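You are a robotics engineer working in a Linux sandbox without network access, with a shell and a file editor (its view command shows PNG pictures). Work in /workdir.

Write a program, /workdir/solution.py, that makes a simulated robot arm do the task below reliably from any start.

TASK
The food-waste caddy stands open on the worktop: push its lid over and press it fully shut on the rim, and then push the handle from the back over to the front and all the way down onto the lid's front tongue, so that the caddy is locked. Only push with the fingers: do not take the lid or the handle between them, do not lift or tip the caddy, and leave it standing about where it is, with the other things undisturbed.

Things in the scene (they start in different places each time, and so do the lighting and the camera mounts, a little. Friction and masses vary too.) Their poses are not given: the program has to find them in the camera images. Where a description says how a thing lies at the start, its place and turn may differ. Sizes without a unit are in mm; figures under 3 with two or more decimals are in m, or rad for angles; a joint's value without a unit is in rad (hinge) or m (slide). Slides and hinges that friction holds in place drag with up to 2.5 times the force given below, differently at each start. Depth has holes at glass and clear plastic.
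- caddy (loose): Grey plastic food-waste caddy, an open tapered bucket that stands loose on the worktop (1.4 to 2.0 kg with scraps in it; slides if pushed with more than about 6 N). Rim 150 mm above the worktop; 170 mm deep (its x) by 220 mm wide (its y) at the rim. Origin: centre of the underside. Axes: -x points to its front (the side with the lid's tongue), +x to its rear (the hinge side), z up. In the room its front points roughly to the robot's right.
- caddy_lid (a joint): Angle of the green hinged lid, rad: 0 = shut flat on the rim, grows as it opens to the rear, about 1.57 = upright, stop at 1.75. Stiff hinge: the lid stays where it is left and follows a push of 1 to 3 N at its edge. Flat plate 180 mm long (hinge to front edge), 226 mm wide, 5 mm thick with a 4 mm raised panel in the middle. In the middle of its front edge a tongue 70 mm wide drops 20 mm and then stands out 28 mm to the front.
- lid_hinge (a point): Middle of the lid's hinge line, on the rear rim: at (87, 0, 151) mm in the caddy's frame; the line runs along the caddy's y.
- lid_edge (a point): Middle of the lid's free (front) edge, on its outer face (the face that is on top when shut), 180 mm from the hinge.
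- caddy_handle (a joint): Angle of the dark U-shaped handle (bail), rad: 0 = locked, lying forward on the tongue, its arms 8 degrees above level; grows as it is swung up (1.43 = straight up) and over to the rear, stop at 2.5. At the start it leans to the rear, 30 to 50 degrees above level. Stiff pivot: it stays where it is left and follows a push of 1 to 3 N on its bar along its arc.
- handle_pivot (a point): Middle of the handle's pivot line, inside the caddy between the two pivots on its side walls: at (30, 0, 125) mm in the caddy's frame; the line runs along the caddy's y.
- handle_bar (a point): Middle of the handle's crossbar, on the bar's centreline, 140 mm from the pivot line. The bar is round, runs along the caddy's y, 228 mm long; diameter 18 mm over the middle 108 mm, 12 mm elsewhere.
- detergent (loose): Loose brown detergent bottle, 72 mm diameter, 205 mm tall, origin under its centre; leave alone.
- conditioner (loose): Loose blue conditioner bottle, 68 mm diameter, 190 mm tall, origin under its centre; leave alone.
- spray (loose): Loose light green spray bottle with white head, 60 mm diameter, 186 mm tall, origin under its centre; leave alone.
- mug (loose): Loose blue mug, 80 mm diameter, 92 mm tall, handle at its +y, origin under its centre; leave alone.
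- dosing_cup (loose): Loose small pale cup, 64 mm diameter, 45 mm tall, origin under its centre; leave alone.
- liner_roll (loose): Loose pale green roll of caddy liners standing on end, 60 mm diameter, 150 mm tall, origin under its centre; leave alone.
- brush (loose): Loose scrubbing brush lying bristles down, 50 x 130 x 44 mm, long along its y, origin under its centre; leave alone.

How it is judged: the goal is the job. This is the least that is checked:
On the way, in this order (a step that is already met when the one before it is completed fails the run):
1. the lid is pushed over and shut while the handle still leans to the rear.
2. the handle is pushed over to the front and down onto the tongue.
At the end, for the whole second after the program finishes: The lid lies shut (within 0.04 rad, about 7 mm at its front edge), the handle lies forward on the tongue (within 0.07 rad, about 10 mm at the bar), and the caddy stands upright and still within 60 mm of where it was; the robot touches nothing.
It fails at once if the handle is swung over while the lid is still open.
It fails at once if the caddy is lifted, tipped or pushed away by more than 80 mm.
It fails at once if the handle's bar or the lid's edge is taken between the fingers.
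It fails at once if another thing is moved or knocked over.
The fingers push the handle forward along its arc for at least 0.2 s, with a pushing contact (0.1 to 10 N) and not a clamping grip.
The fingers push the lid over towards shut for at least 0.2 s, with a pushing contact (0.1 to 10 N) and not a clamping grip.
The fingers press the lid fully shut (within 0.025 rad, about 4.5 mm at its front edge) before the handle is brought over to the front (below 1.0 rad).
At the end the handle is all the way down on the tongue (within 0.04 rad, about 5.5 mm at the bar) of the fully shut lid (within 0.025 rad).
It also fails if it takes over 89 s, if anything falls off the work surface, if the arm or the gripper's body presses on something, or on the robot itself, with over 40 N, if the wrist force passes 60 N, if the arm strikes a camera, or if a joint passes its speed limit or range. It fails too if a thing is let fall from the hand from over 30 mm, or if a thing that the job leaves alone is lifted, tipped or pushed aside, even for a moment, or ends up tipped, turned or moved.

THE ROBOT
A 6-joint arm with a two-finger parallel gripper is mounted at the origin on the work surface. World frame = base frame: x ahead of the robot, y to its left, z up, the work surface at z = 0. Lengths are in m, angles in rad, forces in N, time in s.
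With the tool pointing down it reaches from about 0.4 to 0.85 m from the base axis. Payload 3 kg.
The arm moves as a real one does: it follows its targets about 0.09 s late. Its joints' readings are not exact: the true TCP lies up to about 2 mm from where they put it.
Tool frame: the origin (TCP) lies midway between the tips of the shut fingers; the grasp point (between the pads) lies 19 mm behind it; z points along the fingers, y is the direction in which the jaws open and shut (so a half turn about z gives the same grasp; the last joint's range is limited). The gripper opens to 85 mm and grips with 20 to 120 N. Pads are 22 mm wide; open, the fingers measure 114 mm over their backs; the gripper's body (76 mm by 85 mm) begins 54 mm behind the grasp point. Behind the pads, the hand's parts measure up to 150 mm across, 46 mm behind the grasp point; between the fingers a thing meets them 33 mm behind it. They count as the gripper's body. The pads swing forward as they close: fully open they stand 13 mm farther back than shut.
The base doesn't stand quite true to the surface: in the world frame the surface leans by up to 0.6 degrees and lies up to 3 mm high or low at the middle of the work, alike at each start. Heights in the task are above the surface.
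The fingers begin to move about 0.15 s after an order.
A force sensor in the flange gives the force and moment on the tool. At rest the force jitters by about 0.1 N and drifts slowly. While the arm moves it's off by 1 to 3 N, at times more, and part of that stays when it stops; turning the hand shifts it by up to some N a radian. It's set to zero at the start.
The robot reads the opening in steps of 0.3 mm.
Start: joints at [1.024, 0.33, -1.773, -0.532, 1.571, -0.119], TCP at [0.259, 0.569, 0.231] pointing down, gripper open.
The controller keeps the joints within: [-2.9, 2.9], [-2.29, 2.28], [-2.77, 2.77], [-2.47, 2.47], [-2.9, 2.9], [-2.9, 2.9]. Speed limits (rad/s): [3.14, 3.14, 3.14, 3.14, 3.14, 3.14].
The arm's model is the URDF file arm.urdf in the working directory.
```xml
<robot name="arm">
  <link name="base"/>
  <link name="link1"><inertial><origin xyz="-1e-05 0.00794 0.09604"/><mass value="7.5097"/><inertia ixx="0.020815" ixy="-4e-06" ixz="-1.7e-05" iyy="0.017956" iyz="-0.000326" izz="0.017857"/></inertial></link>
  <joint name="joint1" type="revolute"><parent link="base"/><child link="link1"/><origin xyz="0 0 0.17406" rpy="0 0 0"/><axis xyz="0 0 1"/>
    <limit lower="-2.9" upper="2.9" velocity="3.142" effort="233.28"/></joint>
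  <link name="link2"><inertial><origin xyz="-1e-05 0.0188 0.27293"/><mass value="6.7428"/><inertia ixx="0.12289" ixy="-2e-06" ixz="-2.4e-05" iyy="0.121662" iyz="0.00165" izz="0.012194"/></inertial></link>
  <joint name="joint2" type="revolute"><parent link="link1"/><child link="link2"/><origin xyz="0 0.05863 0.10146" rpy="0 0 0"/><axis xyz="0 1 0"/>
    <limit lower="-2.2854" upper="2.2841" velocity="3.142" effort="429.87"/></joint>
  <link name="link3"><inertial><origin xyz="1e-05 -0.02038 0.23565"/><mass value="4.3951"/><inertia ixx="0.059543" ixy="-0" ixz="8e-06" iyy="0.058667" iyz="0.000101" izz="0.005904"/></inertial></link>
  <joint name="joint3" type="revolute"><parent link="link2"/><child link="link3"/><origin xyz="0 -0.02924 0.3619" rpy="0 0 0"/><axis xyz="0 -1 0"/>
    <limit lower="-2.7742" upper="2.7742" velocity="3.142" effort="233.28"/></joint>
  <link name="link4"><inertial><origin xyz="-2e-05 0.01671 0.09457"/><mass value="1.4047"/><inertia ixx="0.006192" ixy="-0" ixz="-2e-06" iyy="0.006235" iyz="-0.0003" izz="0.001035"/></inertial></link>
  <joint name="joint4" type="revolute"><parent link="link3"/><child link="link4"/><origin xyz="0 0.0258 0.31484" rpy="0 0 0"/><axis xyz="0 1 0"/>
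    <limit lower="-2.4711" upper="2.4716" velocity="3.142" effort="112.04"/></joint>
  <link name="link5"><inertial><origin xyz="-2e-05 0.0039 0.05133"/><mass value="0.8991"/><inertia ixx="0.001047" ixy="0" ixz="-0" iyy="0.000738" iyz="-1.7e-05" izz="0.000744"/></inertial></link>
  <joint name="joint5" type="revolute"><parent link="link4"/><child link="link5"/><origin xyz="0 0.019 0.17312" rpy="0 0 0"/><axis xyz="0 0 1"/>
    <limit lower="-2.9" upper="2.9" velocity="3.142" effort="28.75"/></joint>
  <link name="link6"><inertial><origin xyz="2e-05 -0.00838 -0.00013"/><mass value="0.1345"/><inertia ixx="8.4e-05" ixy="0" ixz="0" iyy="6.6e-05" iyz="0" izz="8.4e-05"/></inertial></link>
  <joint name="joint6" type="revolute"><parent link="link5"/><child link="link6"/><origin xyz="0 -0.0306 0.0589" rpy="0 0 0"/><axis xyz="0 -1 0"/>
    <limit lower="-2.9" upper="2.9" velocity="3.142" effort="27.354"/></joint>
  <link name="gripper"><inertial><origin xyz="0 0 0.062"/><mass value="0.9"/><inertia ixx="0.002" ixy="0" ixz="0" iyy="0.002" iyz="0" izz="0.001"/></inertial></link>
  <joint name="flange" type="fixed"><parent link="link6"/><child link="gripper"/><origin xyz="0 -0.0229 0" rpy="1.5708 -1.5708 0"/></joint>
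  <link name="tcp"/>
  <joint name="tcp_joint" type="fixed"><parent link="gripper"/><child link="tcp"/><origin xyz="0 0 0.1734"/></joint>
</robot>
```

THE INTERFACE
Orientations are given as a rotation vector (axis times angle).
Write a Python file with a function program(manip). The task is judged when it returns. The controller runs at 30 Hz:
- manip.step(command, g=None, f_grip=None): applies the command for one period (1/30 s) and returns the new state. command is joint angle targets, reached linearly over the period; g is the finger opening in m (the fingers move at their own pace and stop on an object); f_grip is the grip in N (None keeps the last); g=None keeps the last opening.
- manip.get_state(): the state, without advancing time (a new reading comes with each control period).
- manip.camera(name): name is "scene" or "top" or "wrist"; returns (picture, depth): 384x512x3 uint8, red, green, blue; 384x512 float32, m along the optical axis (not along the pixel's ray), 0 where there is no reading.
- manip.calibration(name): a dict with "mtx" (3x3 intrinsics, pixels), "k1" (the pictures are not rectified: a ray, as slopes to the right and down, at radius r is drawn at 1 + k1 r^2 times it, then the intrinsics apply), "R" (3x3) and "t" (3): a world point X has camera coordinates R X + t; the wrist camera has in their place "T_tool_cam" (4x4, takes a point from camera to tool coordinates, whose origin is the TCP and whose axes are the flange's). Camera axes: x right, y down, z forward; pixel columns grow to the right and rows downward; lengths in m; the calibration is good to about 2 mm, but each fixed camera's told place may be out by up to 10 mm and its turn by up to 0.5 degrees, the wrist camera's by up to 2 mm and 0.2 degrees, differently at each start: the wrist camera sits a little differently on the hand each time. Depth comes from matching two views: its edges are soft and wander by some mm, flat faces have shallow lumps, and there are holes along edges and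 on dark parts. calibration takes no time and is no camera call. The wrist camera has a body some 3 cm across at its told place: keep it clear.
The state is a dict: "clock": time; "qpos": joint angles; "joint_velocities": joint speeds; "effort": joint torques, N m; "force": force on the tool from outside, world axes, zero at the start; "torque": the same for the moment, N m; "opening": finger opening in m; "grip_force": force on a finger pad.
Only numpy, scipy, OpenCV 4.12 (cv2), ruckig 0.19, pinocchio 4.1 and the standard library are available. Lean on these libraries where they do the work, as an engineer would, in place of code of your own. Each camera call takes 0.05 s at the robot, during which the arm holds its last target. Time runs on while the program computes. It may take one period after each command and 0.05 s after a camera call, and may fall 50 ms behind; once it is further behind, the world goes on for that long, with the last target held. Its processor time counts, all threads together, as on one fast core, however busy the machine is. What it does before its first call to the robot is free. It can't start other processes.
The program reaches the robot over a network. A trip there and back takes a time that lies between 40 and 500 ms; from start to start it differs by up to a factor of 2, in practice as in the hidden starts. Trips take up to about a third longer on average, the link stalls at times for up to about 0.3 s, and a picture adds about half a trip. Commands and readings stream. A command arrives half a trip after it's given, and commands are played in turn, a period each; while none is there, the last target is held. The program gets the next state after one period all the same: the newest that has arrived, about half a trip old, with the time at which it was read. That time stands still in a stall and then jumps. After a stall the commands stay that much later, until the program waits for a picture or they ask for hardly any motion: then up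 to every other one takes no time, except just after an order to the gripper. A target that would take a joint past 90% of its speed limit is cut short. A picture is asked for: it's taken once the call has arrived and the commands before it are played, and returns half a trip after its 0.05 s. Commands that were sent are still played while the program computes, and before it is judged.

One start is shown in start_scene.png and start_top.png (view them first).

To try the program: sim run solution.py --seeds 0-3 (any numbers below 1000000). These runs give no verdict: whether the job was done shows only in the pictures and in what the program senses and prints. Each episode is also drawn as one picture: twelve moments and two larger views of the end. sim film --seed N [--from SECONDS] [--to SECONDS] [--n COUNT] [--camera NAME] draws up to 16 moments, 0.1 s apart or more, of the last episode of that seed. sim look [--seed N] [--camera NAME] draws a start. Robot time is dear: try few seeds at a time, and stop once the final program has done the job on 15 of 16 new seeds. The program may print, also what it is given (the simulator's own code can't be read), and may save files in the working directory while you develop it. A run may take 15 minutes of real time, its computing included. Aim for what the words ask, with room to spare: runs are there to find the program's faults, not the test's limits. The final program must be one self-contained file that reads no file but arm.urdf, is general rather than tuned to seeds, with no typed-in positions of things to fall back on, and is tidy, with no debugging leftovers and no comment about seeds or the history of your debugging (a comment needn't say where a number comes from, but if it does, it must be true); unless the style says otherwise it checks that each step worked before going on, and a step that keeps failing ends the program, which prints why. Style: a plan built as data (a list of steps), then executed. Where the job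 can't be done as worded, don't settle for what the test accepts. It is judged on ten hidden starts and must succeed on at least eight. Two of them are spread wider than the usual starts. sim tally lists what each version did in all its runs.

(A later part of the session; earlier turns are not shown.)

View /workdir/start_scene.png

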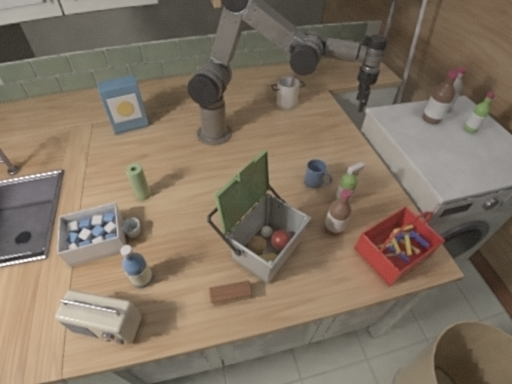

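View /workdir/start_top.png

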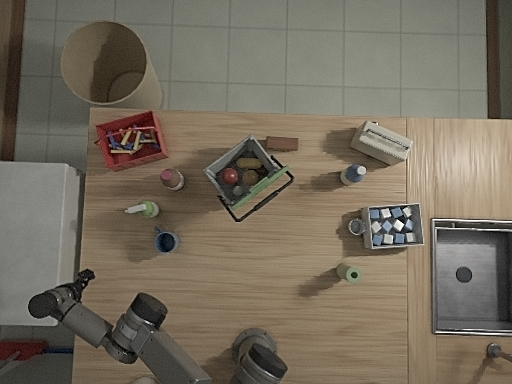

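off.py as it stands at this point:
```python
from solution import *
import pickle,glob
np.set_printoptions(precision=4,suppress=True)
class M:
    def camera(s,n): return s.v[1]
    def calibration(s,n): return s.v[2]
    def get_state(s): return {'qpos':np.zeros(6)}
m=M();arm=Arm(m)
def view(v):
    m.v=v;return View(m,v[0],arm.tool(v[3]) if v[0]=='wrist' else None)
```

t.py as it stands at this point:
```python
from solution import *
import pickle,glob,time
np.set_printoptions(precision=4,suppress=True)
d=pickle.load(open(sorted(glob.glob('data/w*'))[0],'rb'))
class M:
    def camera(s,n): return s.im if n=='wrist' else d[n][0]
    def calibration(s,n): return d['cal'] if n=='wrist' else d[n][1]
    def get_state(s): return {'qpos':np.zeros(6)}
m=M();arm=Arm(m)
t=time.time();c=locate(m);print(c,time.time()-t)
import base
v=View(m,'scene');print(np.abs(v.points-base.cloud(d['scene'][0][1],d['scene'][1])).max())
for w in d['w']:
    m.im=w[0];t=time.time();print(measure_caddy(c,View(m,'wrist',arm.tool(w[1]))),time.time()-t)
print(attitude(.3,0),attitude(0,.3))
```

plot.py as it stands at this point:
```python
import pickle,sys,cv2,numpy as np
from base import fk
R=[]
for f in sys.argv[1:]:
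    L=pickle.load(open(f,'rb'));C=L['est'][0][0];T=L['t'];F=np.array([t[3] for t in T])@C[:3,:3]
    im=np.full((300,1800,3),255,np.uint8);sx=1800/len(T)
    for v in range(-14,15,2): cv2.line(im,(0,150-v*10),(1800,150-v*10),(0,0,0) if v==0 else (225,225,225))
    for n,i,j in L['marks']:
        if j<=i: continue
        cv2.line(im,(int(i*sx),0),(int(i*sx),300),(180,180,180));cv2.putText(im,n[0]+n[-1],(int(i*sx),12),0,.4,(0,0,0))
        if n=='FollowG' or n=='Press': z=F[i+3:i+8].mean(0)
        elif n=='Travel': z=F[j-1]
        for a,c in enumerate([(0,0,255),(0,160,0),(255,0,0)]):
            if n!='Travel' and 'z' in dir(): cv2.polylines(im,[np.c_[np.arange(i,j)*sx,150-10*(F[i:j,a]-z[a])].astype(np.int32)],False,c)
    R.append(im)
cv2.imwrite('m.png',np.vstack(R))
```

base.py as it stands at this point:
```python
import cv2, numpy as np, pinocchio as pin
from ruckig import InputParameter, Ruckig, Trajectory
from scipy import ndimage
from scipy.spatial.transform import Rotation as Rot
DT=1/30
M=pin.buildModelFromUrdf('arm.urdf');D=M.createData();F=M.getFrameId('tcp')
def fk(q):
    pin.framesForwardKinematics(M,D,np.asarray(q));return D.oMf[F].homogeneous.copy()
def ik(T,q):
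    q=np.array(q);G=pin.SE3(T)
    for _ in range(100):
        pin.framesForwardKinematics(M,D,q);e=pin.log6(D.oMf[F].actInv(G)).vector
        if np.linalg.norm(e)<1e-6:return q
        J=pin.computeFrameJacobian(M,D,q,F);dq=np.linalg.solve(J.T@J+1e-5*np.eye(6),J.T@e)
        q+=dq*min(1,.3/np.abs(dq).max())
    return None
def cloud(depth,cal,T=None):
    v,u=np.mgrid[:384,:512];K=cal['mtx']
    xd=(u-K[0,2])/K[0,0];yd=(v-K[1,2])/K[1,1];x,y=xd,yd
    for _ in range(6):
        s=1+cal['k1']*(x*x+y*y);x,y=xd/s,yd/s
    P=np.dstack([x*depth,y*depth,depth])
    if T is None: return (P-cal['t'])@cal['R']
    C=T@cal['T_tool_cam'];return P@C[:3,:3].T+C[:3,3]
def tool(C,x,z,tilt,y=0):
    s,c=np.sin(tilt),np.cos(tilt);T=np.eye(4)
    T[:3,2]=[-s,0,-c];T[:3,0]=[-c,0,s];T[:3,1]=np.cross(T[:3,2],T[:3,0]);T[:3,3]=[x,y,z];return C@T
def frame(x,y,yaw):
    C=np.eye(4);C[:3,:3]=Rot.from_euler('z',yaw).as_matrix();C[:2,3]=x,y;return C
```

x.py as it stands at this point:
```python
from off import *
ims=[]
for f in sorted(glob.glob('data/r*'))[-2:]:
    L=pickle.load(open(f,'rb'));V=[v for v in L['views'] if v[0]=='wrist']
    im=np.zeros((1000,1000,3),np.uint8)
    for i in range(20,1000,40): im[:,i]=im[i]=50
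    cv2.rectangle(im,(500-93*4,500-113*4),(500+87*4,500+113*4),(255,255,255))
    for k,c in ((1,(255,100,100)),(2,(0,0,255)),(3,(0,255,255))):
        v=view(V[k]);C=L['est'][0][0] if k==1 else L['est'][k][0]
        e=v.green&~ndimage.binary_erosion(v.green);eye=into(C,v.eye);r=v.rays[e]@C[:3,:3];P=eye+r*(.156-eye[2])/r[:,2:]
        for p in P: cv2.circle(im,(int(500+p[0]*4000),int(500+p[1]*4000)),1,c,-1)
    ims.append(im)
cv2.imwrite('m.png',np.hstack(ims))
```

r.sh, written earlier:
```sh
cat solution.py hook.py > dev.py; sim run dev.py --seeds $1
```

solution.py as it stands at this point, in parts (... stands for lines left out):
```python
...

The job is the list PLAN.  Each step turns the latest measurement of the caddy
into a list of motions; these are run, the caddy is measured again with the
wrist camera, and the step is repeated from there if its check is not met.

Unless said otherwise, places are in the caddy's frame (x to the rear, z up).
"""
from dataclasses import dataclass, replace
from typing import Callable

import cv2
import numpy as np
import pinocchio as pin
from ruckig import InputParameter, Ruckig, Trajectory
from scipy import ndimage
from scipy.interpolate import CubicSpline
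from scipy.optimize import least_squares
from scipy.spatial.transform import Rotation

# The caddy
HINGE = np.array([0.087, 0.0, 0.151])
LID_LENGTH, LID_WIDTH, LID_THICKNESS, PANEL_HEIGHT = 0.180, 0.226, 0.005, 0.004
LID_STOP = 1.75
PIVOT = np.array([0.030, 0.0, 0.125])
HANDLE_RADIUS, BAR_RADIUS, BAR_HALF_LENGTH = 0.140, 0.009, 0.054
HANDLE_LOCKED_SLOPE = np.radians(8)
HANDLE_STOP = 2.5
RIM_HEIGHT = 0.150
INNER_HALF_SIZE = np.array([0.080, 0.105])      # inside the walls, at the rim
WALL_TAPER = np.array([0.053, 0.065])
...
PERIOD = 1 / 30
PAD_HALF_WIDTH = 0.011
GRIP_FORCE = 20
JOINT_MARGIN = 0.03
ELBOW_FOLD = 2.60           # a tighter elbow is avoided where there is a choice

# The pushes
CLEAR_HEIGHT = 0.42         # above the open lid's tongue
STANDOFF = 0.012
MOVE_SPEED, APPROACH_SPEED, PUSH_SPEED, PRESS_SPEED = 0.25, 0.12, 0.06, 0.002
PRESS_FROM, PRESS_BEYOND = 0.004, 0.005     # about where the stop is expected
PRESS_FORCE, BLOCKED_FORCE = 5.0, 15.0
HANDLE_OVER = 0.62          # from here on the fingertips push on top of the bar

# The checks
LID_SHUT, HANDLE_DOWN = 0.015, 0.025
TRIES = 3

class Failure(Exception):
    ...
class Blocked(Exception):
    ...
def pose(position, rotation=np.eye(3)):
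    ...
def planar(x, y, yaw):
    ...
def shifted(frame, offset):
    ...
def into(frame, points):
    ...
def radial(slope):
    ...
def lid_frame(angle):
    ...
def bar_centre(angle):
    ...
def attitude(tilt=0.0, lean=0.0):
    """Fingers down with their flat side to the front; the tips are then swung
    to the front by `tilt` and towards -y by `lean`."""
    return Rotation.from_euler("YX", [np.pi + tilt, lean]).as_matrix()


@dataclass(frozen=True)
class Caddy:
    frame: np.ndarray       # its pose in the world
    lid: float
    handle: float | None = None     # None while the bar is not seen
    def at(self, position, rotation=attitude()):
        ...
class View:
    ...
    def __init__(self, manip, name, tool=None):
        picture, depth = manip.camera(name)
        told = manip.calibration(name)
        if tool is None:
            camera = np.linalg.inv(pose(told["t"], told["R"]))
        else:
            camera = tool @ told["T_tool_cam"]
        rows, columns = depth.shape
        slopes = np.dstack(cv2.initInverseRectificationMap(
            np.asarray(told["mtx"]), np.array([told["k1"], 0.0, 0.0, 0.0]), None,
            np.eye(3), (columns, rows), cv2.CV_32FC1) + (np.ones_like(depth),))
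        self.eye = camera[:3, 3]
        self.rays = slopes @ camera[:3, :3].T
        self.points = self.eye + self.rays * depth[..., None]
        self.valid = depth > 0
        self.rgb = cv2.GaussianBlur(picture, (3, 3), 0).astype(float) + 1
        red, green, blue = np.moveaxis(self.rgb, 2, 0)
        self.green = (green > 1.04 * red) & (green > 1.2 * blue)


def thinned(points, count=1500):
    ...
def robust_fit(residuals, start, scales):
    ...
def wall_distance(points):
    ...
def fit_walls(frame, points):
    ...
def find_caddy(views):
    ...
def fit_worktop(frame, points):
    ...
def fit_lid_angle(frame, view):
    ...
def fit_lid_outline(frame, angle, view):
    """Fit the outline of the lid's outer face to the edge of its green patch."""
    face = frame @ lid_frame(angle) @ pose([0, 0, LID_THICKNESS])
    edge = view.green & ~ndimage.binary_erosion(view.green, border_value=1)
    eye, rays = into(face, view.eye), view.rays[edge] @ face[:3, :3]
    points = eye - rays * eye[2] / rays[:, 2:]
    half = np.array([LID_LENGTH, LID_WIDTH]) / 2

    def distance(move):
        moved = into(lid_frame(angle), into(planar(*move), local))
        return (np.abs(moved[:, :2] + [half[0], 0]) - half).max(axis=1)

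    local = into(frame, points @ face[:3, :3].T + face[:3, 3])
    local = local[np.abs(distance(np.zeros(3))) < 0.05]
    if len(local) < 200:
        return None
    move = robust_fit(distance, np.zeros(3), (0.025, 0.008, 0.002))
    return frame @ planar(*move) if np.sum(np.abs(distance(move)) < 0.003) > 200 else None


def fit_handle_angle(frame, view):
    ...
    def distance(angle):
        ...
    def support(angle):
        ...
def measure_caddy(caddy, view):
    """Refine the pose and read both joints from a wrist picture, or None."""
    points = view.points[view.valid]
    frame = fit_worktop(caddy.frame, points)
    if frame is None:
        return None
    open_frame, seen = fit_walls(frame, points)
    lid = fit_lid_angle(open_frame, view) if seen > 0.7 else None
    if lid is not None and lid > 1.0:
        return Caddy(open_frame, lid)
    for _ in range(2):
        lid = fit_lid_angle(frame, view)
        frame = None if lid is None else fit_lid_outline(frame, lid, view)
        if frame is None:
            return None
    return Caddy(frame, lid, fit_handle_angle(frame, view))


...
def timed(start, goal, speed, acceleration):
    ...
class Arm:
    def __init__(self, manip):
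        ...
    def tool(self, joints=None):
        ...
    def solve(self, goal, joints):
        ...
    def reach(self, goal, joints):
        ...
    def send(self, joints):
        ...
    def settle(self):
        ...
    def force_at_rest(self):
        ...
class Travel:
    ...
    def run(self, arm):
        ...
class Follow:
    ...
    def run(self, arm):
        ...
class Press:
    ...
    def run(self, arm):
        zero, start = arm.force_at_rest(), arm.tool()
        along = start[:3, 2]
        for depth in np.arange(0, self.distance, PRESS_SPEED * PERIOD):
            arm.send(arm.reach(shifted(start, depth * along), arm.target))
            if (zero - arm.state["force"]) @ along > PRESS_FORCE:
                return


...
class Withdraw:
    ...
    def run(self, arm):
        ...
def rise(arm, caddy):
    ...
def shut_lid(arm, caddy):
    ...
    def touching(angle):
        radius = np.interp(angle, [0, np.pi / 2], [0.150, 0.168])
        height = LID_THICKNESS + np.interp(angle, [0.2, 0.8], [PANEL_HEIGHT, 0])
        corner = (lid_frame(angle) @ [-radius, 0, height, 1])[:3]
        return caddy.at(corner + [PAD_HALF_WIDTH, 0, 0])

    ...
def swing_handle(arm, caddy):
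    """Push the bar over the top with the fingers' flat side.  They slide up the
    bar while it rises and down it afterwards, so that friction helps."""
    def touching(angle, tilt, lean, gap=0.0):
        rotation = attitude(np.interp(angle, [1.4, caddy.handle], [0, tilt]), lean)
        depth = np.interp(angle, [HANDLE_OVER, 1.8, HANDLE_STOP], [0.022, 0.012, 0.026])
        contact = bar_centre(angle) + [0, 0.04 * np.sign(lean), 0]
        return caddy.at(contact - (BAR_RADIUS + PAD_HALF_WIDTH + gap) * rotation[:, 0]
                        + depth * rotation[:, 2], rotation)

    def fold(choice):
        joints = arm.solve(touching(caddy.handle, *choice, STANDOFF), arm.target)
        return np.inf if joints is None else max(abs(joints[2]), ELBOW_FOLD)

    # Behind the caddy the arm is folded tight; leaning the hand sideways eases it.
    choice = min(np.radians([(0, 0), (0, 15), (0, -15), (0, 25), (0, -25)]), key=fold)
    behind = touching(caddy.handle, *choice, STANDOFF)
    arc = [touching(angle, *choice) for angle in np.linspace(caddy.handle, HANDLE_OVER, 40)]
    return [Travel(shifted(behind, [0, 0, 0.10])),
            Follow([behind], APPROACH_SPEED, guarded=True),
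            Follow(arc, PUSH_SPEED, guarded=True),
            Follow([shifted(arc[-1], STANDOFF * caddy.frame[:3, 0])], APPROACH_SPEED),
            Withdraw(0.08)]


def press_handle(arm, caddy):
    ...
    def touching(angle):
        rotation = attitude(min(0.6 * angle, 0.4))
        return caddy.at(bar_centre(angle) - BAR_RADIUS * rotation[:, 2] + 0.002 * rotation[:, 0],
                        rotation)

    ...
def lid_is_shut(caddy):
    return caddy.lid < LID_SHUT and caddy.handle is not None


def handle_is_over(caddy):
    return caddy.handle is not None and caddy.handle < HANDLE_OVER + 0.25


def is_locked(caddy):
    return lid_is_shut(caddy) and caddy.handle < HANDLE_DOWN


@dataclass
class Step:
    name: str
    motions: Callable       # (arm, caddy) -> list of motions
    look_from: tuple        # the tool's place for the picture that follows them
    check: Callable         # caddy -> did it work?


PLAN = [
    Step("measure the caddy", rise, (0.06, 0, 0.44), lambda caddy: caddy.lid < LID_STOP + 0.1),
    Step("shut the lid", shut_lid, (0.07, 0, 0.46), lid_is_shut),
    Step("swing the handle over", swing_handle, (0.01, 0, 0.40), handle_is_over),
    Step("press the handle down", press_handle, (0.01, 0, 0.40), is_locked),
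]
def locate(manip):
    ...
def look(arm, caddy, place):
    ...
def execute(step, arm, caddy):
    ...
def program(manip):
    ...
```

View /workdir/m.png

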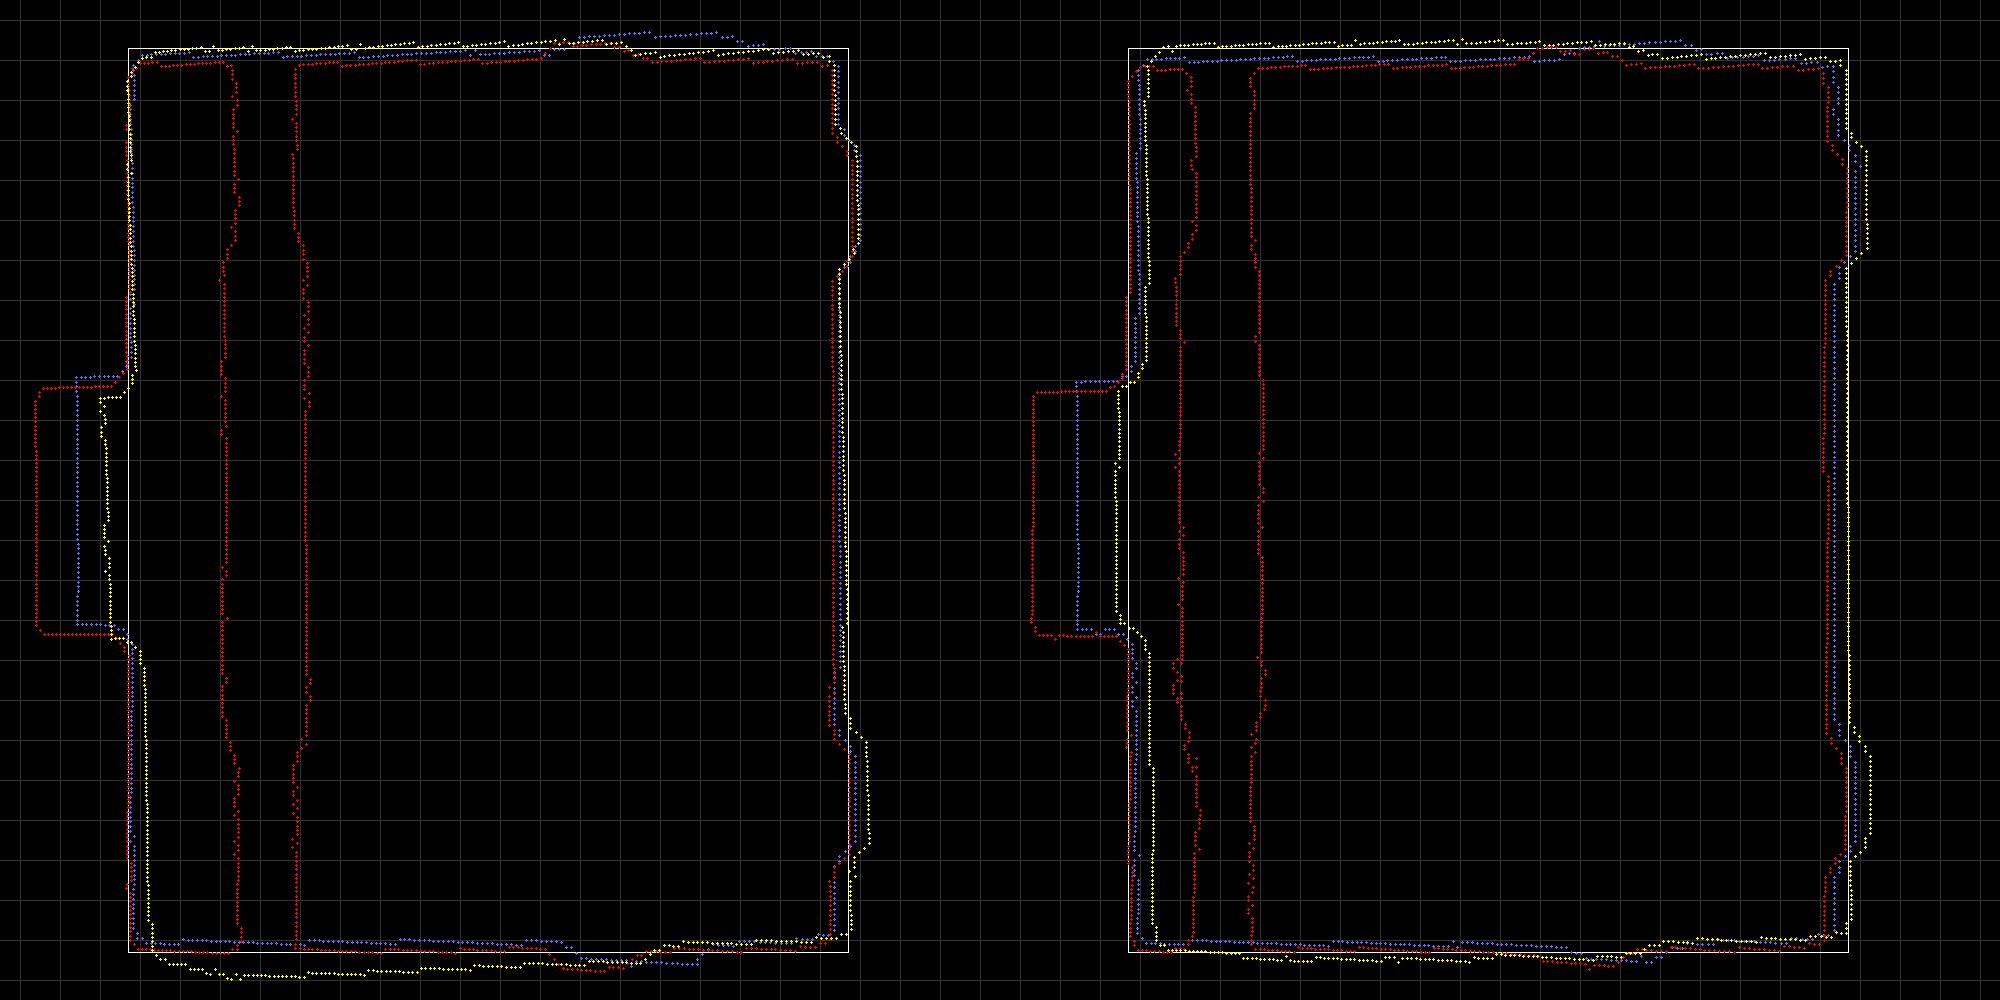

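```bash
cd /workdir; python3 - <<'E'
import re
s=open('solution.py').read()
def rep(a,b):
    global s
    assert s.count(a)==1,a
    s=s.replace(a,b)
rep('''        self.rgb = cv2.GaussianBlur(picture, (3, 3), 0).astype(float) + 1
        red, green, blue = np.moveaxis(self.rgb, 2, 0)
        self.green = (green > 1.04 * red) & (green > 1.2 * blue)
''','''        red, green, blue = cv2.split(cv2.GaussianBlur(picture.astype(np.float32), (3, 3), 0))
        self.greenness = 2 * green - red - blue
        self.green = (self.greenness > 0.25 * green) & (green > red)
''')
rep('''    face = frame @ lid_frame(angle) @ pose([0, 0, LID_THICKNESS])
    edge = view.green & ~ndimage.binary_erosion(view.green, border_value=1)
    eye, rays = into(face, view.eye), view.rays[edge] @ face[:3, :3]
    points = eye - rays * eye[2] / rays[:, 2:]
    half = np.array([LID_LENGTH, LID_WIDTH]) / 2

    def distance(move):
        moved = into(lid_frame(angle), into(planar(*move), local))
        return (np.abs(moved[:, :2] + [half[0], 0]) - half).max(axis=1)

    local = into(frame, points @ face[:3, :3].T + face[:3, 3])
    local = local[np.abs(distance(np.zeros(3))) < 0.05]
    if len(local) < 200:
        return None
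    move = robust_fit(distance, np.zeros(3), (0.025, 0.008, 0.002))
    return frame @ planar(*move) if np.sum(np.abs(distance(move)) < 0.003) > 200 else None
''','''    patch = view.greenness > 0.5 * np.median(view.greenness[view.green])
    rays = view.rays[ndimage.morphological_gradient(patch.astype(np.uint8), 3) > 0]
    lid = lid_frame(angle)
    height = into(frame @ lid, view.eye)[2] - LID_THICKNESS
    points = into(frame, view.eye - rays * height / (rays @ (frame @ lid)[:3, 2:3]))
    half = np.array([LID_LENGTH, LID_WIDTH]) / 2

    def distance(move):
        on_face = into(planar(*move) @ lid, points)[:, :2]
        return (np.abs(on_face + [half[0], 0]) - half).max(axis=1)

    points = points[np.abs(distance(np.zeros(3))) < 0.05]
    if len(points) < 500:
        return None
    move = robust_fit(distance, np.zeros(3), (0.025, 0.008, 0.003))
    return frame @ planar(*move) if np.sum(np.abs(distance(move)) < 0.003) > 500 else None
''')
rep('''LID_LENGTH, LID_WIDTH, LID_THICKNESS, PANEL_HEIGHT = 0.180, 0.226, 0.005, 0.004''','LID_LENGTH, LID_WIDTH, LID_THICKNESS = 0.180, 0.226, 0.005')
rep('''        radius = np.interp(angle, [0, np.pi / 2], [0.150, 0.168])
        height = LID_THICKNESS + np.interp(angle, [0.2, 0.8], [PANEL_HEIGHT, 0])
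        corner = (lid_frame(angle) @ [-radius, 0, height, 1])[:3]
''','''        radius = np.interp(angle, [0, LID_STOP + 0.1], [0.150, 0.171])
        corner = (lid_frame(angle) @ [-radius, 0, LID_THICKNESS, 1])[:3]
''')
rep('''    def touching(angle, tilt, lean, gap=0.0):
        rotation = attitude(np.interp(angle, [1.4, caddy.handle], [0, tilt]), lean)
        depth = np.interp(angle, [HANDLE_OVER, 1.8, HANDLE_STOP], [0.022, 0.012, 0.026])
''','''    def touching(angle, lean, gap=0.0):
        rotation = attitude(lean=lean)
        depth = np.interp(angle, [HANDLE_OVER, 1.66, HANDLE_STOP], [0.020, 0.012, 0.026])
''')
rep('''    def fold(choice):
        joints = arm.solve(touching(caddy.handle, *choice, STANDOFF), arm.target)''','''    def fold(lean):
        joints = arm.solve(touching(caddy.handle, lean, STANDOFF), arm.target)''')
rep('''    choice = min(np.radians([(0, 0), (0, 15), (0, -15), (0, 25), (0, -25)]), key=fold)
    behind = touching(caddy.handle, *choice, STANDOFF)
    arc = [touching(angle, *choice) for''','''    lean = min(np.radians([0, 15, -15, 25, -25]), key=fold)
    behind = touching(caddy.handle, lean, STANDOFF)
    arc = [touching(angle, lean) for''')
rep('''        along = start[:3, 2]
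        for depth in np.arange(0, self.distance, PRESS_SPEED * PERIOD):
            arm.send(arm.reach(shifted(start, depth * along), arm.target))
            if (zero - arm.state["force"]) @ along > PRESS_FORCE:
                return
''','''        along, depth = start[:3, 2], 0.0
        while depth < self.distance and (zero - arm.state["force"]) @ along < PRESS_FORCE:
            clock = arm.state["clock"]
            arm.send(arm.reach(shifted(start, depth * along), arm.target))
            if arm.state["clock"] > clock:      # go no deeper while the link is stalled
                depth += PRESS_SPEED * PERIOD
''')
rep('PRESS_FORCE, BLOCKED_FORCE = 5.0','PRESS_FORCE, BLOCKED_FORCE = 4.0')
open('solution.py','w').write(s)
E
cat > t.py <<'E'
from off import *
import sys
for f in sys.argv[1:]:
    L=pickle.load(open(f,'rb'));V=[v for v in L['views'] if v[0]=='wrist']
    c=find_caddy([view(v) for v in L['views'][:2]]);print(f,c.frame[:3,3],np.degrees(np.arctan2(-c.frame[1,0],-c.frame[0,0])))
    for v in V:
        c=measure_caddy(c,view(v));print(c.frame[:3,3],np.degrees(np.arctan2(-c.frame[1,0],-c.frame[0,0])),c.lid,c.handle)
E
python3 t.py data/r*; python3 - <<'E'
import cv2,numpy as np
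o=[]
for i in range(1,33):
    p=cv2.imread(f'pics/look_{i}.png')[110:300,150:350];b,g,r=cv2.split(cv2.GaussianBlur(p.astype(np.float32),(3,3),0));e=2*g-r-b
    k=(e>.25*g)&(g>r);print(i,k.sum(),np.round([np.median((e/g)[k]),np.median((g/r)[k]),np.median(e/g)],2),end=' | ')
    p=p.copy();p[k]=(255,0,255);o.append(p)
cv2.imwrite('m.png',np.vstack([np.hstack(o[i*8:i*8+8]) for i in range(4)]))
E
```

View /workdir/m.png

```text
data/r1799219498397.pkl [0.5306 0.0449 0.    ] -30.495600455210248
[0.5299 0.0471 0.0012] -30.496682247363214 1.6922745300528106 None
[0.5307 0.0469 0.0017] -30.54321424707446 -0.003235151535857163 2.4394854472320247
[0.5434 0.0392 0.0016] -30.40450616112563 -0.00140003158967493 0.7850620998998206
[0.5438 0.0386 0.0017] -30.494254353761516 -0.0023993100410082957 -0.005888415696238993
data/r1799219501041.pkl [0.6461 0.1076 0.    ] 17.99825462456103
[0.635  0.1064 0.0019] 17.55142939785614 1.6293787439610723 None
[0.635  0.1059 0.0024] 17.528687295491437 -0.00479215386856182 2.283741235306144
[0.6359 0.1075 0.0024] 17.105758800324967 -0.003575769473694937 0.662920965818158
[0.636  0.1071 0.0022] 17.07732777145071 -0.004125843648583226 -0.005832272565945152
1 840 [ 0.33  1.12 -0.01] | 2 584 [0.32 1.11 0.05] | 3 438 [0.34 1.12 0.03] | 4 599 [0.34 1.12 0.04] | 5 416 [0.34 1.11 0.02] | 6 584 [0.34 1.13 0.05] | 7 814 [0.33 1.12 0.02] | 8 565 [0.34 1.12 0.02] | 9 525 [0.33 1.12 0.02] | 10 814 [ 0.33  1.11 -0.  ] | 11 438 [0.32 1.1  0.02] | 12 570 [0.35 1.11 0.01] | 13 502 [0.3  1.11 0.03] | 14 503 [0.32 1.11 0.04] | 15 524 [0.33 1.13 0.04] | 16 738 [0.31 1.1  0.04] | 17 700 [0.33 1.12 0.05] | 18 420 [0.31 1.1  0.03] | 19 687 [0.32 1.12 0.08] | 20 423 [0.32 1.11 0.01] | 21 475 [0.32 1.12 0.03] | 22 404 [0.31 1.1  0.01] | 23 512 [0.33 1.12 0.03] | 24 589 [0.34 1.11 0.07] | 25 609 [0.33 1.1  0.05] | 26 462 [ 0.3   1.09 -0.01] | 27 712 [0.32 1.1  0.04] | 28 618 [0.33 1.12 0.04] | 29 713 [0.34 1.12 0.06] | 30 612 [0.35 1.13 0.03] | 31 519 [0.31 1.1  0.05] |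 32 549 [0.33 1.11 0.06] |
```

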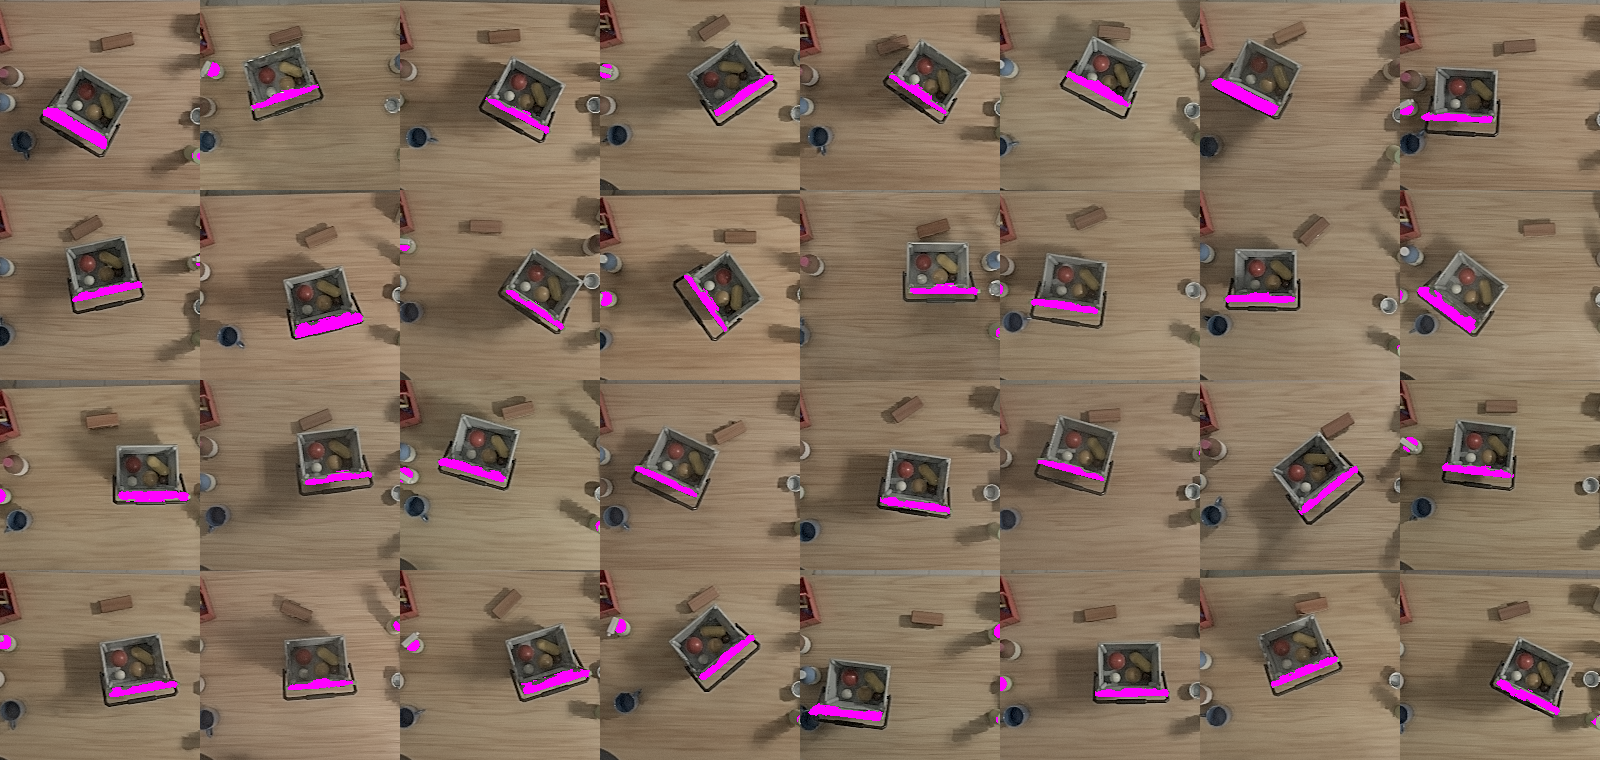

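```bash
cd /workdir; python3 - <<'E'
s=open('solution.py').read()
def rep(a,b):
    global s
    assert s.count(a)==1,a
    s=s.replace(a,b)
rep('self.greenness > 0.25 * green','self.greenness > 0.2 * green')
rep('''    return Caddy(frame, lid, fit_handle_angle(frame, view))
''','''    handle = fit_handle_angle(frame, view)
    return None if handle is None else Caddy(frame, lid, handle)
''')
rep('''    if lid is not None and lid > 1.0:
        return Caddy(open_frame, lid)''','''    if lid is not None and lid > 0.9:
        return Caddy(open_frame, lid)''')
rep("# None while the bar is not seen","# None while the open lid hides it")
rep("return caddy.lid < LID_SHUT and caddy.handle is not None","return caddy.lid < LID_SHUT")
rep("return caddy.handle is not None and caddy.handle < HANDLE_OVER + 0.25","return lid_is_shut(caddy) and caddy.handle < HANDLE_OVER + 0.25")
rep("shut_lid, (0.07, 0, 0.46)","shut_lid, (0.06, 0, 0.46)")
rep("swing_handle, (0.01, 0, 0.40)","swing_handle, (0.05, 0, 0.46)")
rep("import dataclass, replace","import dataclass")
open('solution.py','w').write(s)
E
cat > reach.py <<'E'
from solution import *
import itertools
class M:
    def __init__(s): s.q=np.array([1.024,.33,-1.773,-.532,1.571,-.119]);s.Q=[s.q];s.t=0
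    def get_state(s): return dict(qpos=s.q,joint_velocities=np.zeros(6),force=np.zeros(3),clock=s.t)
    def step(s,q,**k): s.q=q;s.Q.append(q);s.t+=1/30;return s.get_state()
for x,y in itertools.product((.46,.5,.54,.7,.74),(-.22,0,.22)):
  o=[]
  for yaw in (-90,-45,0,45,90):
    m=M();arm=Arm(m);F=planar(x,y,np.pi+np.radians(yaw))
    try:
        for st,c in zip(PLAN,[Caddy(F,1.75),Caddy(F,1.75),Caddy(F,0,2.48),Caddy(F,0,.7)]):
            for mo in st.motions(arm,c): mo.run(arm)
            Travel(c.at(st.look_from)).run(arm)
        Q=np.array(m.Q);o.append('%.2f/%.1f'%(Q[:,2].min(),np.abs(np.diff(Q,axis=0)).max()*30))
    except Failure as e: o.append(st.name[:9])
  print(x,y,o)
E
python3 reach.py
```

```text
0.46 -0.22 ['-2.38/1.0', '-2.51/1.0', '-2.40/1.0', '-2.33/1.0', '-2.37/1.0']
0.46 0 ['-2.41/1.0', '-2.45/1.0', '-2.62/1.0', '-2.43/1.0', '-2.41/1.0']
0.46 0.22 ['-2.38/1.0', '-2.33/1.0', '-2.44/1.0', '-2.46/1.0', '-2.38/1.0']
0.5 -0.22 ['-2.27/1.0', '-2.40/1.0', '-2.59/1.0', '-2.24/1.0', '-2.25/1.0']
0.5 0 ['-2.29/1.0', '-2.57/1.0', '-2.58/1.0', '-2.57/1.0', '-2.29/1.0']
0.5 0.22 ['-2.26/1.0', '-2.24/1.0', '-2.59/1.0', '-2.37/1.0', '-2.27/1.0']
0.54 -0.22 ['-2.14/1.0', '-2.50/1.0', '-2.50/1.0', '-2.15/1.0', '-2.13/1.0']
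0.54 0 ['-2.16/1.0', '-2.47/1.0', '-2.58/1.0', '-2.47/1.0', '-2.16/1.0']
0.54 0.22 ['-2.13/1.0', '-2.15/1.0', '-2.50/1.0', '-2.50/1.0', '-2.14/1.0']
0.7 -0.22 ['-1.77/1.0', '-2.02/1.0', '-2.08/1.0', '-1.77/1.0', '-1.77/1.0']
0.7 0 ['-1.77/1.0', '-2.00/1.0', '-2.22/1.0', '-2.00/1.0', '-1.77/1.0']
0.7 0.22 ['-1.77/1.0', '-1.77/1.0', '-2.08/1.0', '-2.02/1.0', '-1.77/1.0']
0.74 -0.22 ['-1.77/1.0', '-1.89/1.0', '-1.95/1.0', '-1.77/1.0', 'measure t']
0.74 0 ['-1.77/1.0', '-1.86/1.0', '-2.09/1.0', '-1.86/1.0', '-1.77/1.0']
0.74 0.22 ['measure t', '-1.77/1.0', '-1.95/1.0', '-1.89/1.0', '-1.77/1.0']
```

```bash
cd /workdir; sh r.sh 9,11,28,29; python3 plot.py $(ls data/r*|tail -4)
```

View /workdir/m.png

```text
seed 9: ran (42.63 s, 0.54 s of it while the program computed)
  peaks (forces smoothed over 0.04 s; joint_speed as a share of its limit): {'wrist_N': 11.15, 'joint_speed': 0.32}
  printed:
       at 3.9 s [ 0.5205 -0.0411  0.0008] yaw 12.6
    measure the caddy: lid 1.694 rad, handle not seen
       at 17.7 s [ 0.5221 -0.0413  0.0013] yaw 12.4
    shut the lid: lid -0.003 rad, handle 2.173 rad
       at 29.2 s [ 0.5201 -0.0419  0.0012] yaw 12.2
    swing the handle over: lid -0.003 rad, handle 0.617 rad
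       at 41.0 s [ 0.5221 -0.0417  0.0012] yaw 12.3
    press the handle down: lid -0.002 rad, handle -0.005 rad
    The caddy is shut and locked.
    data/r1799219722664.pkl min q3 -2.52
seed 11: ran (42.6 s, 0.67 s of it while the program computed)
  peaks (forces smoothed over 0.04 s; joint_speed as a share of its limit): {'wrist_N': 11.28, 'joint_speed': 0.32}
  printed:
       at 4.0 s [ 5.46e-01 -5.14e-02 -3.00e-04] yaw -54.1
    measure the caddy: lid 1.619 rad, handle not seen
       at 17.3 s [ 5.468e-01 -5.070e-02  2.000e-04] yaw -54.6
    shut the lid: lid -0.003 rad, handle 2.447 rad
       at 29.7 s [ 5.464e-01 -5.150e-02  1.000e-04] yaw -54.6
    swing the handle over: lid 0.000 rad, handle 0.643 rad
       at 40.9 s [ 5.472e-01 -5.220e-02  1.000e-04] yaw -54.6
    press the handle down: lid -0.003 rad, handle -0.005 rad
    The caddy is shut and locked.
    data/r1799219724352.pkl min q3 -2.39
seed 28: ran (39.56 s, 0.61 s of it while the program computed)
  peaks (forces smoothed over 0.04 s; joint_speed as a share of its limit): {'wrist_N': 11.63, 'joint_speed': 0.32}
  printed:
       at 3.3 s [ 0.4953  0.1997 -0.0005] yaw -6.7
    measure the caddy: lid 1.604 rad, handle not seen
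       at 15.5 s [ 4.963e-01  1.998e-01 -2.000e-04] yaw -6.5
    shut the lid: lid 0.001 rad, handle 2.247 rad
       at 27.3 s [ 4.965e-01  1.989e-01 -2.000e-04] yaw -6.2
    swing the handle over: lid 0.003 rad, handle 0.628 rad
       at 37.9 s [ 0.4976  0.1995 -0.    ] yaw -6.3
    press the handle down: lid 0.002 rad, handle -0.003 rad
    The caddy is shut and locked.
    data/r1799219728231.pkl min q3 -2.50
seed 29: ran (43.47 s, 0.59 s of it while the program computed)
  peaks (forces smoothed over 0.04 s; joint_speed as a share of its limit): {'wrist_N': 12.05, 'joint_speed': 0.32}
  printed:
       at 4.0 s [ 0.5512 -0.0564  0.0009] yaw 0.1
    measure the caddy: lid 1.610 rad, handle not seen
       at 18.0 s [ 0.5525 -0.0565  0.0012] yaw -0.2
    shut the lid: lid -0.003 rad, handle 2.155 rad
       at 29.7 s [ 0.5524 -0.0568  0.0012] yaw -0.6
    swing the handle over: lid -0.001 rad, handle 0.636 rad
       at 41.8 s [ 0.5536 -0.0563  0.0016] yaw -0.7
    press the handle down: lid -0.002 rad, handle -0.006 rad
    The caddy is shut and locked.
    data/r1799219723549.pkl min q3 -2.45
seed 9 drawn, picture: /workdir/pics/film_9_9.png
seed 11 drawn, picture: /workdir/pics/film_9_11.png
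seed 28 drawn, picture: /workdir/pics/film_9_28.png
seed 29 drawn, picture: /workdir/pics/film_9_29.png
4 run
```

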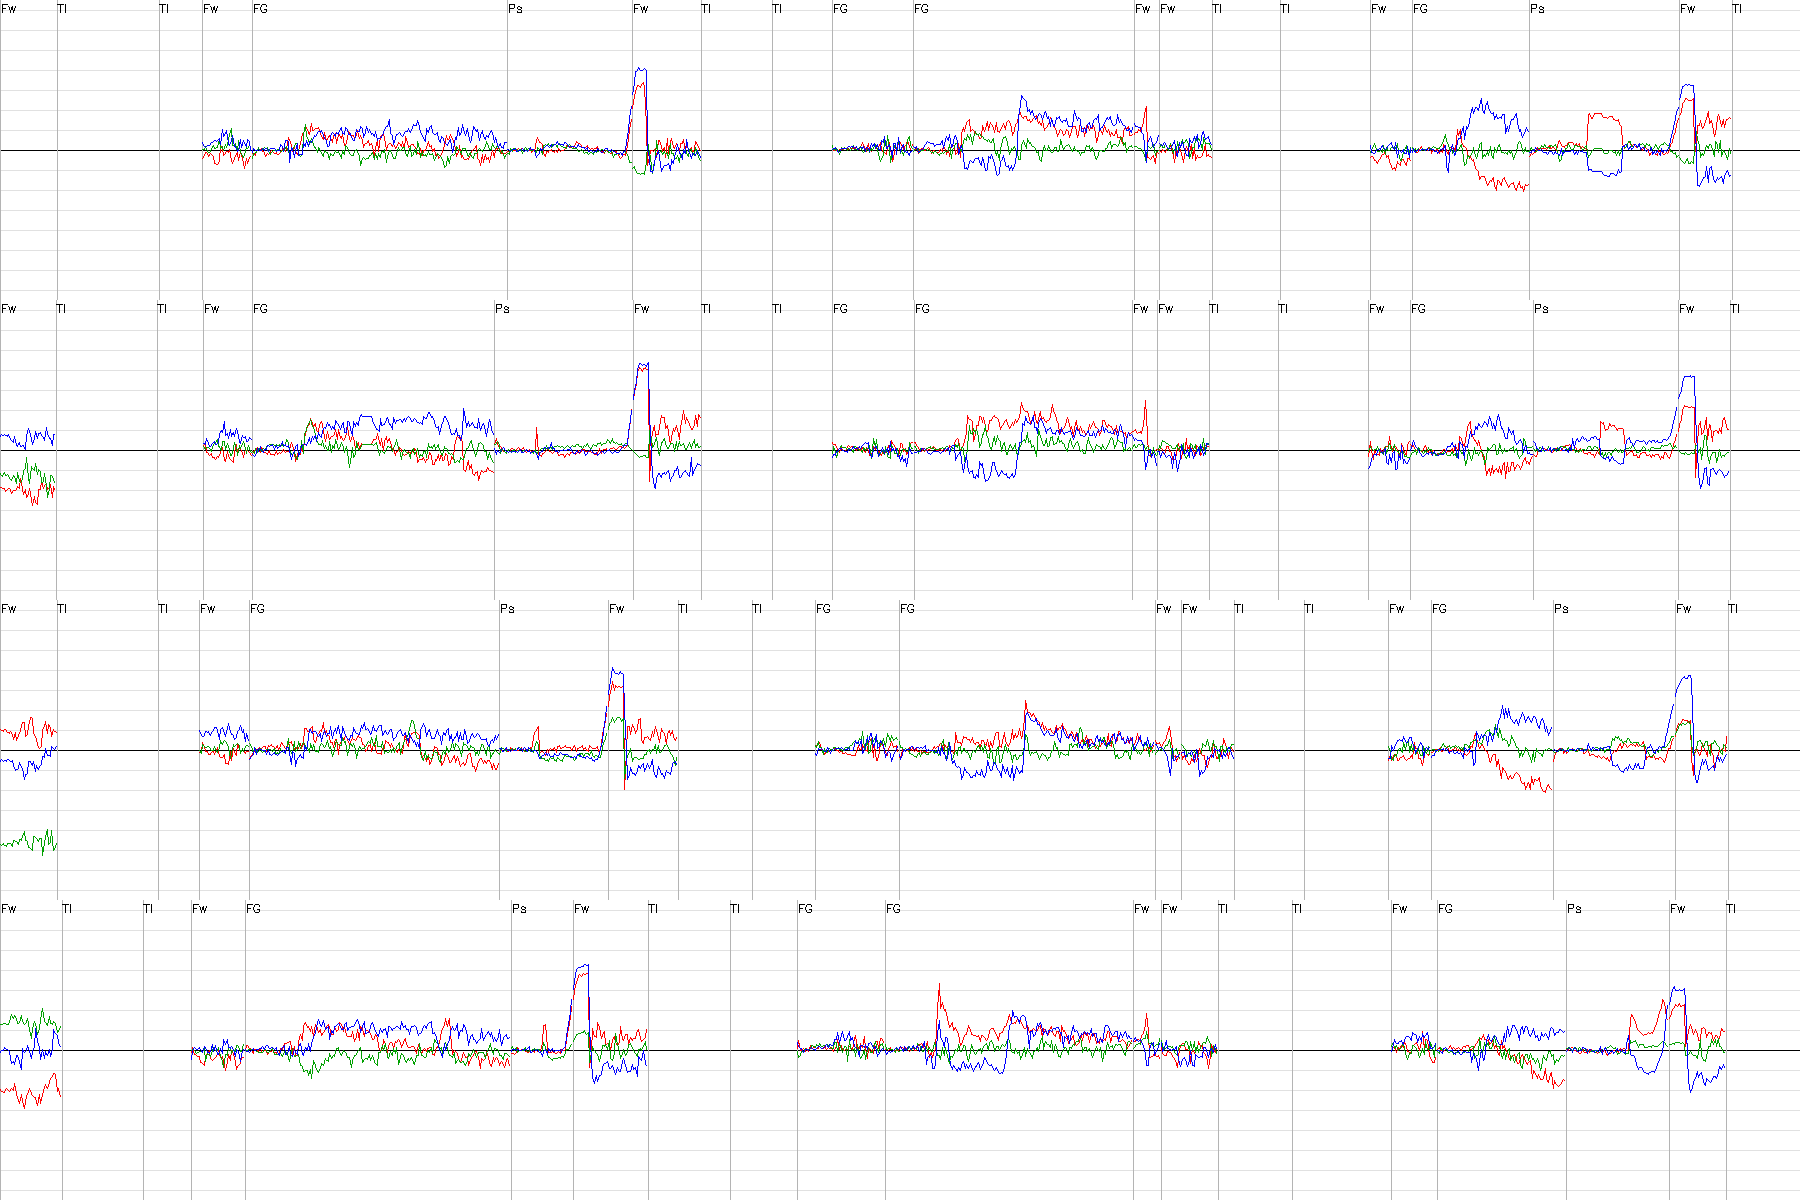

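```bash
cd /workdir; sed -i 's/PRESS_FROM, PRESS_BEYOND = 0.004, 0.005     # about where the stop is expected/PRESS_FROM, PRESS_BEYOND = 0.006, 0.005     # before and past where the stop is expected/; s/+ 0.002 \* rotation\[:, 0\]/+ 0.004 * rotation[:, 0]/' solution.py; sh r.sh 24,27
cat > x.py <<'E'
from base import *
import pickle,glob
np.set_printoptions(suppress=True)
for f in sorted(glob.glob('data/r*'))[-2:]:
    L=pickle.load(open(f,'rb'));n,i,j=[m for m in L['marks'] if m[0]=='Press'][1];C=L['est'][2][0]
    for k in list(range(i+10,j+8,7)):
        t=L['t'][k];Ci=np.linalg.inv(C);print(k-j,np.round((Ci@fk(t[0]))[:3,3]*1e3,1),np.round((Ci@fk(t[2]))[:3,3]*1e3,1),np.round((t[3]-L['t'][i][3])@C[:3,:3],1),np.round((t[2]-t[0])*1e3,1))
    print()
E
python3 x.py
```

```text
seed 24: ran (43.75 s, 0.64 s of it while the program computed)
  peaks (forces smoothed over 0.04 s; joint_speed as a share of its limit): {'wrist_N': 9.83, 'joint_speed': 0.32}
  printed:
       at 4.0 s [ 0.5793 -0.0711 -0.0008] yaw 10.8
    measure the caddy: lid 1.661 rad, handle not seen
       at 18.1 s [ 5.808e-01 -7.130e-02 -3.000e-04] yaw 10.5
    shut the lid: lid -0.003 rad, handle 2.329 rad
       at 30.3 s [ 5.83e-01 -7.07e-02 -4.00e-04] yaw 10.2
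    swing the handle over: lid -0.002 rad, handle 0.636 rad
       at 42.1 s [ 5.846e-01 -7.070e-02 -2.000e-04] yaw 10.2
    press the handle down: lid -0.004 rad, handle -0.006 rad
    The caddy is shut and locked.
    data/r1799219822439.pkl min q3 -2.44
seed 27: ran (44.53 s, 0.62 s of it while the program computed)
  peaks (forces smoothed over 0.04 s; joint_speed as a share of its limit): {'wrist_N': 11.18, 'joint_speed': 0.32}
  printed:
       at 3.8 s [0.6317 0.0163 0.0011] yaw 41.7
    measure the caddy: lid 1.638 rad, handle not seen
       at 18.7 s [0.6326 0.0157 0.0014] yaw 41.5
    shut the lid: lid -0.003 rad, handle 2.357 rad
       at 30.6 s [0.6329 0.0165 0.0015] yaw 41.2
    swing the handle over: lid -0.005 rad, handle 0.630 rad
       at 42.9 s [0.6342 0.0173 0.0015] yaw 41.2
    press the handle down: lid -0.005 rad, handle -0.010 rad
    The caddy is shut and locked.
    data/r1799219817097.pkl min q3 -2.21
seed 24 drawn, picture: /workdir/pics/film_11_24.png
seed 27 drawn, picture: /workdir/pics/film_11_27.png
2 run
-110 [-111.4   -0.   159.5] [-111.4   -0.   159.4] [ 0.2 -0.2 -0.1] [ 0.   0.1  0.1  0.2 -0.1  0. ]
-103 [-111.5   -0.   159. ] [-111.4   -0.   159.4] [ 0.2 -0.3  0.2] [ 0.  -0.7  0.5  1.3 -0.1  0. ]
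-96 [-111.5   -0.   158.6] [-111.3   -0.1  158.9] [-0.2  0.4  0.5] [ 0.  -0.6  0.9  2.5 -0.1 -0. ]
-89 [-111.5   -0.   158.1] [-111.3   -0.2  158.1] [-0.1  0.3  0.5] [-0.  -0.3  1.3  3.6 -0.1 -0. ]
-82 [-111.5   -0.   157.6] [-111.2   -0.2  157.6] [0.3 0.5 0.4] [-0.  -0.5  1.6  4.8 -0.1 -0. ]
-75 [-111.5   -0.   157.2] [-111.8    0.3  158. ] [ 1.   0.4 -0.3] [-0.  -0.4  2.   1.9 -0.1 -0. ]
-68 [-111.5   -0.   156.7] [-112.1    0.5  158. ] [ 0.8  0.8 -0.3] [-0.  -0.5  2.4  1.2 -0.1 -0. ]
-61 [-111.5   -0.   156.2] [-112.2    0.7  157.8] [0.8 0.5 0. ] [-0.1 -0.5  2.8  0.9 -0.1 -0.1]
-54 [-111.5   -0.   155.8] [-111.8    0.3  156.9] [0.1 1.  1. ] [-0.1 -1.1  0.9  0.7 -0.1 -0.1]
-47 [-111.6   -0.   155.3] [-111.7    0.3  155.8] [0.3 0.3 0.6] [-0.1 -0.3  1.1  0.8 -0.1 -0.1]
-40 [-111.6   -0.   154.8] [-111.4    0.   155.3] [ 0.5  0.8 -0.1] [-0.1 -0.9 -0.   0.9 -0.1 -0.1]
-33 [-111.6   -0.   154.4] [-111.5    0.1  154.5] [0.6 0.  0.4] [-0.1 -0.2  0.3  0.8 -0.1 -0.1]
-26 [-111.6   -0.   153.9] [-111.6    0.2  154.3] [ 1.4 -0.3 -0.1] [-0.1 -0.4  0.7  0.9 -0.1 -0.1]
-19 [-111.6   -0.   153.4] [-111.4    0.   153.8] [ 1.   0.9 -0.2] [-0.1 -0.8 -0.2  0.7 -0.1 -0.1]
-12 [-111.6   -0.   153. ] [-111.5    0.   153.1] [0.3 0.2 0.6] [-0.1 -0.3  0.1  0.8 -0.1 -0.1]
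-5 [-111.6   -0.   152.5] [-111.6    0.2  152.9] [ 2.6 -1.9  2.8] [-0.2 -0.5  0.5  0.9 -0.1  1. ]
2 [-111.6   -0.   152.6] [-111.7    0.3  152.8] [ 4.5 -2.6  5. ] [-0.2  0.2  0.4 -0.7 -0.2  1. ]

-91 [-111.4   -0.   159.5] [-111.6    0.   159.7] [ 0.3  0.1 -0.6] [ 0.   0.   0.1 -0.5 -0.   0. ]
-84 [-111.5   -0.   159.2] [-111.5    0.   159.6] [ 0.2  0.3 -0.8] [ 0.  -0.6  0.4  0.7 -0.1 -0. ]
-77 [-111.5   -0.   158.7] [-111.5    0.   159.5] [-0.1  0.4  0.5] [ 0.  -1.3  0.8  1.8 -0.  -0. ]
-70 [-111.5   -0.   158.2] [-111.3   -0.1  158.3] [-0.5  0.1 -0.4] [ 0.  -0.3  1.2  3.1 -0.  -0. ]
-63 [-111.5   -0.   157.8] [-111.3   -0.1  157.9] [-0.5  0.5 -0.5] [ 0.  -0.5  1.5  4.3 -0.1 -0. ]
-56 [-111.5   -0.   157.3] [-111.7    0.1  157.9] [ 0.7 -0.6 -1.2] [-0.  -0.5  1.9  3.1 -0.1 -0.1]
-49 [-111.5   -0.   156.8] [-112.1    0.3  158. ] [ 0.9 -0.1 -1.1] [-0.  -0.6  2.3  1.7 -0.1 -0. ]
-42 [-111.5   -0.   156.4] [-112.4    0.4  157.8] [ 1.2  0.3 -0.7] [-0.  -0.6  2.7  1.1 -0.1 -0.1]
-35 [-111.5   -0.   155.9] [-111.9    0.2  156.7] [ 0.3  0.4 -0.2] [-0.  -0.6  1.1  0.8 -0.1 -0.1]
-28 [-111.5   -0.   155.4] [-111.6    0.1  155.9] [ 0.3  0.3 -0.1] [-0.1 -0.6  0.5  0.8 -0.1 -0.1]
-21 [-111.6   -0.   155. ] [-111.6    0.1  155.4] [ 0.1 -0.1  0.3] [-0.1 -0.6  0.3  0.8 -0.  -0.1]
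-14 [-111.6   -0.   154.5] [-111.6    0.1  154.9] [ 0.2 -0.6  0.5] [-0.1 -0.6  0.3  0.8 -0.1 -0.1]
-7 [-111.6   -0.   154. ] [-111.6    0.1  154.4] [ 0.1 -0.1  0.5] [-0.1 -0.6  0.3  0.9 -0.  -0.1]
0 [-111.6   -0.   153.7] [-111.7    0.1  154.1] [ 3.  -1.2  4.6] [-0.1 -0.7  0.3  0.5 -0.  -0.1]
7 [-111.4   -0.   160.1] [-111.7    0.1  154.1] [ 4.4 -1.7  6.3] [  0.1  10.9  -5.1 -16.8  -0.1   0. ]
```

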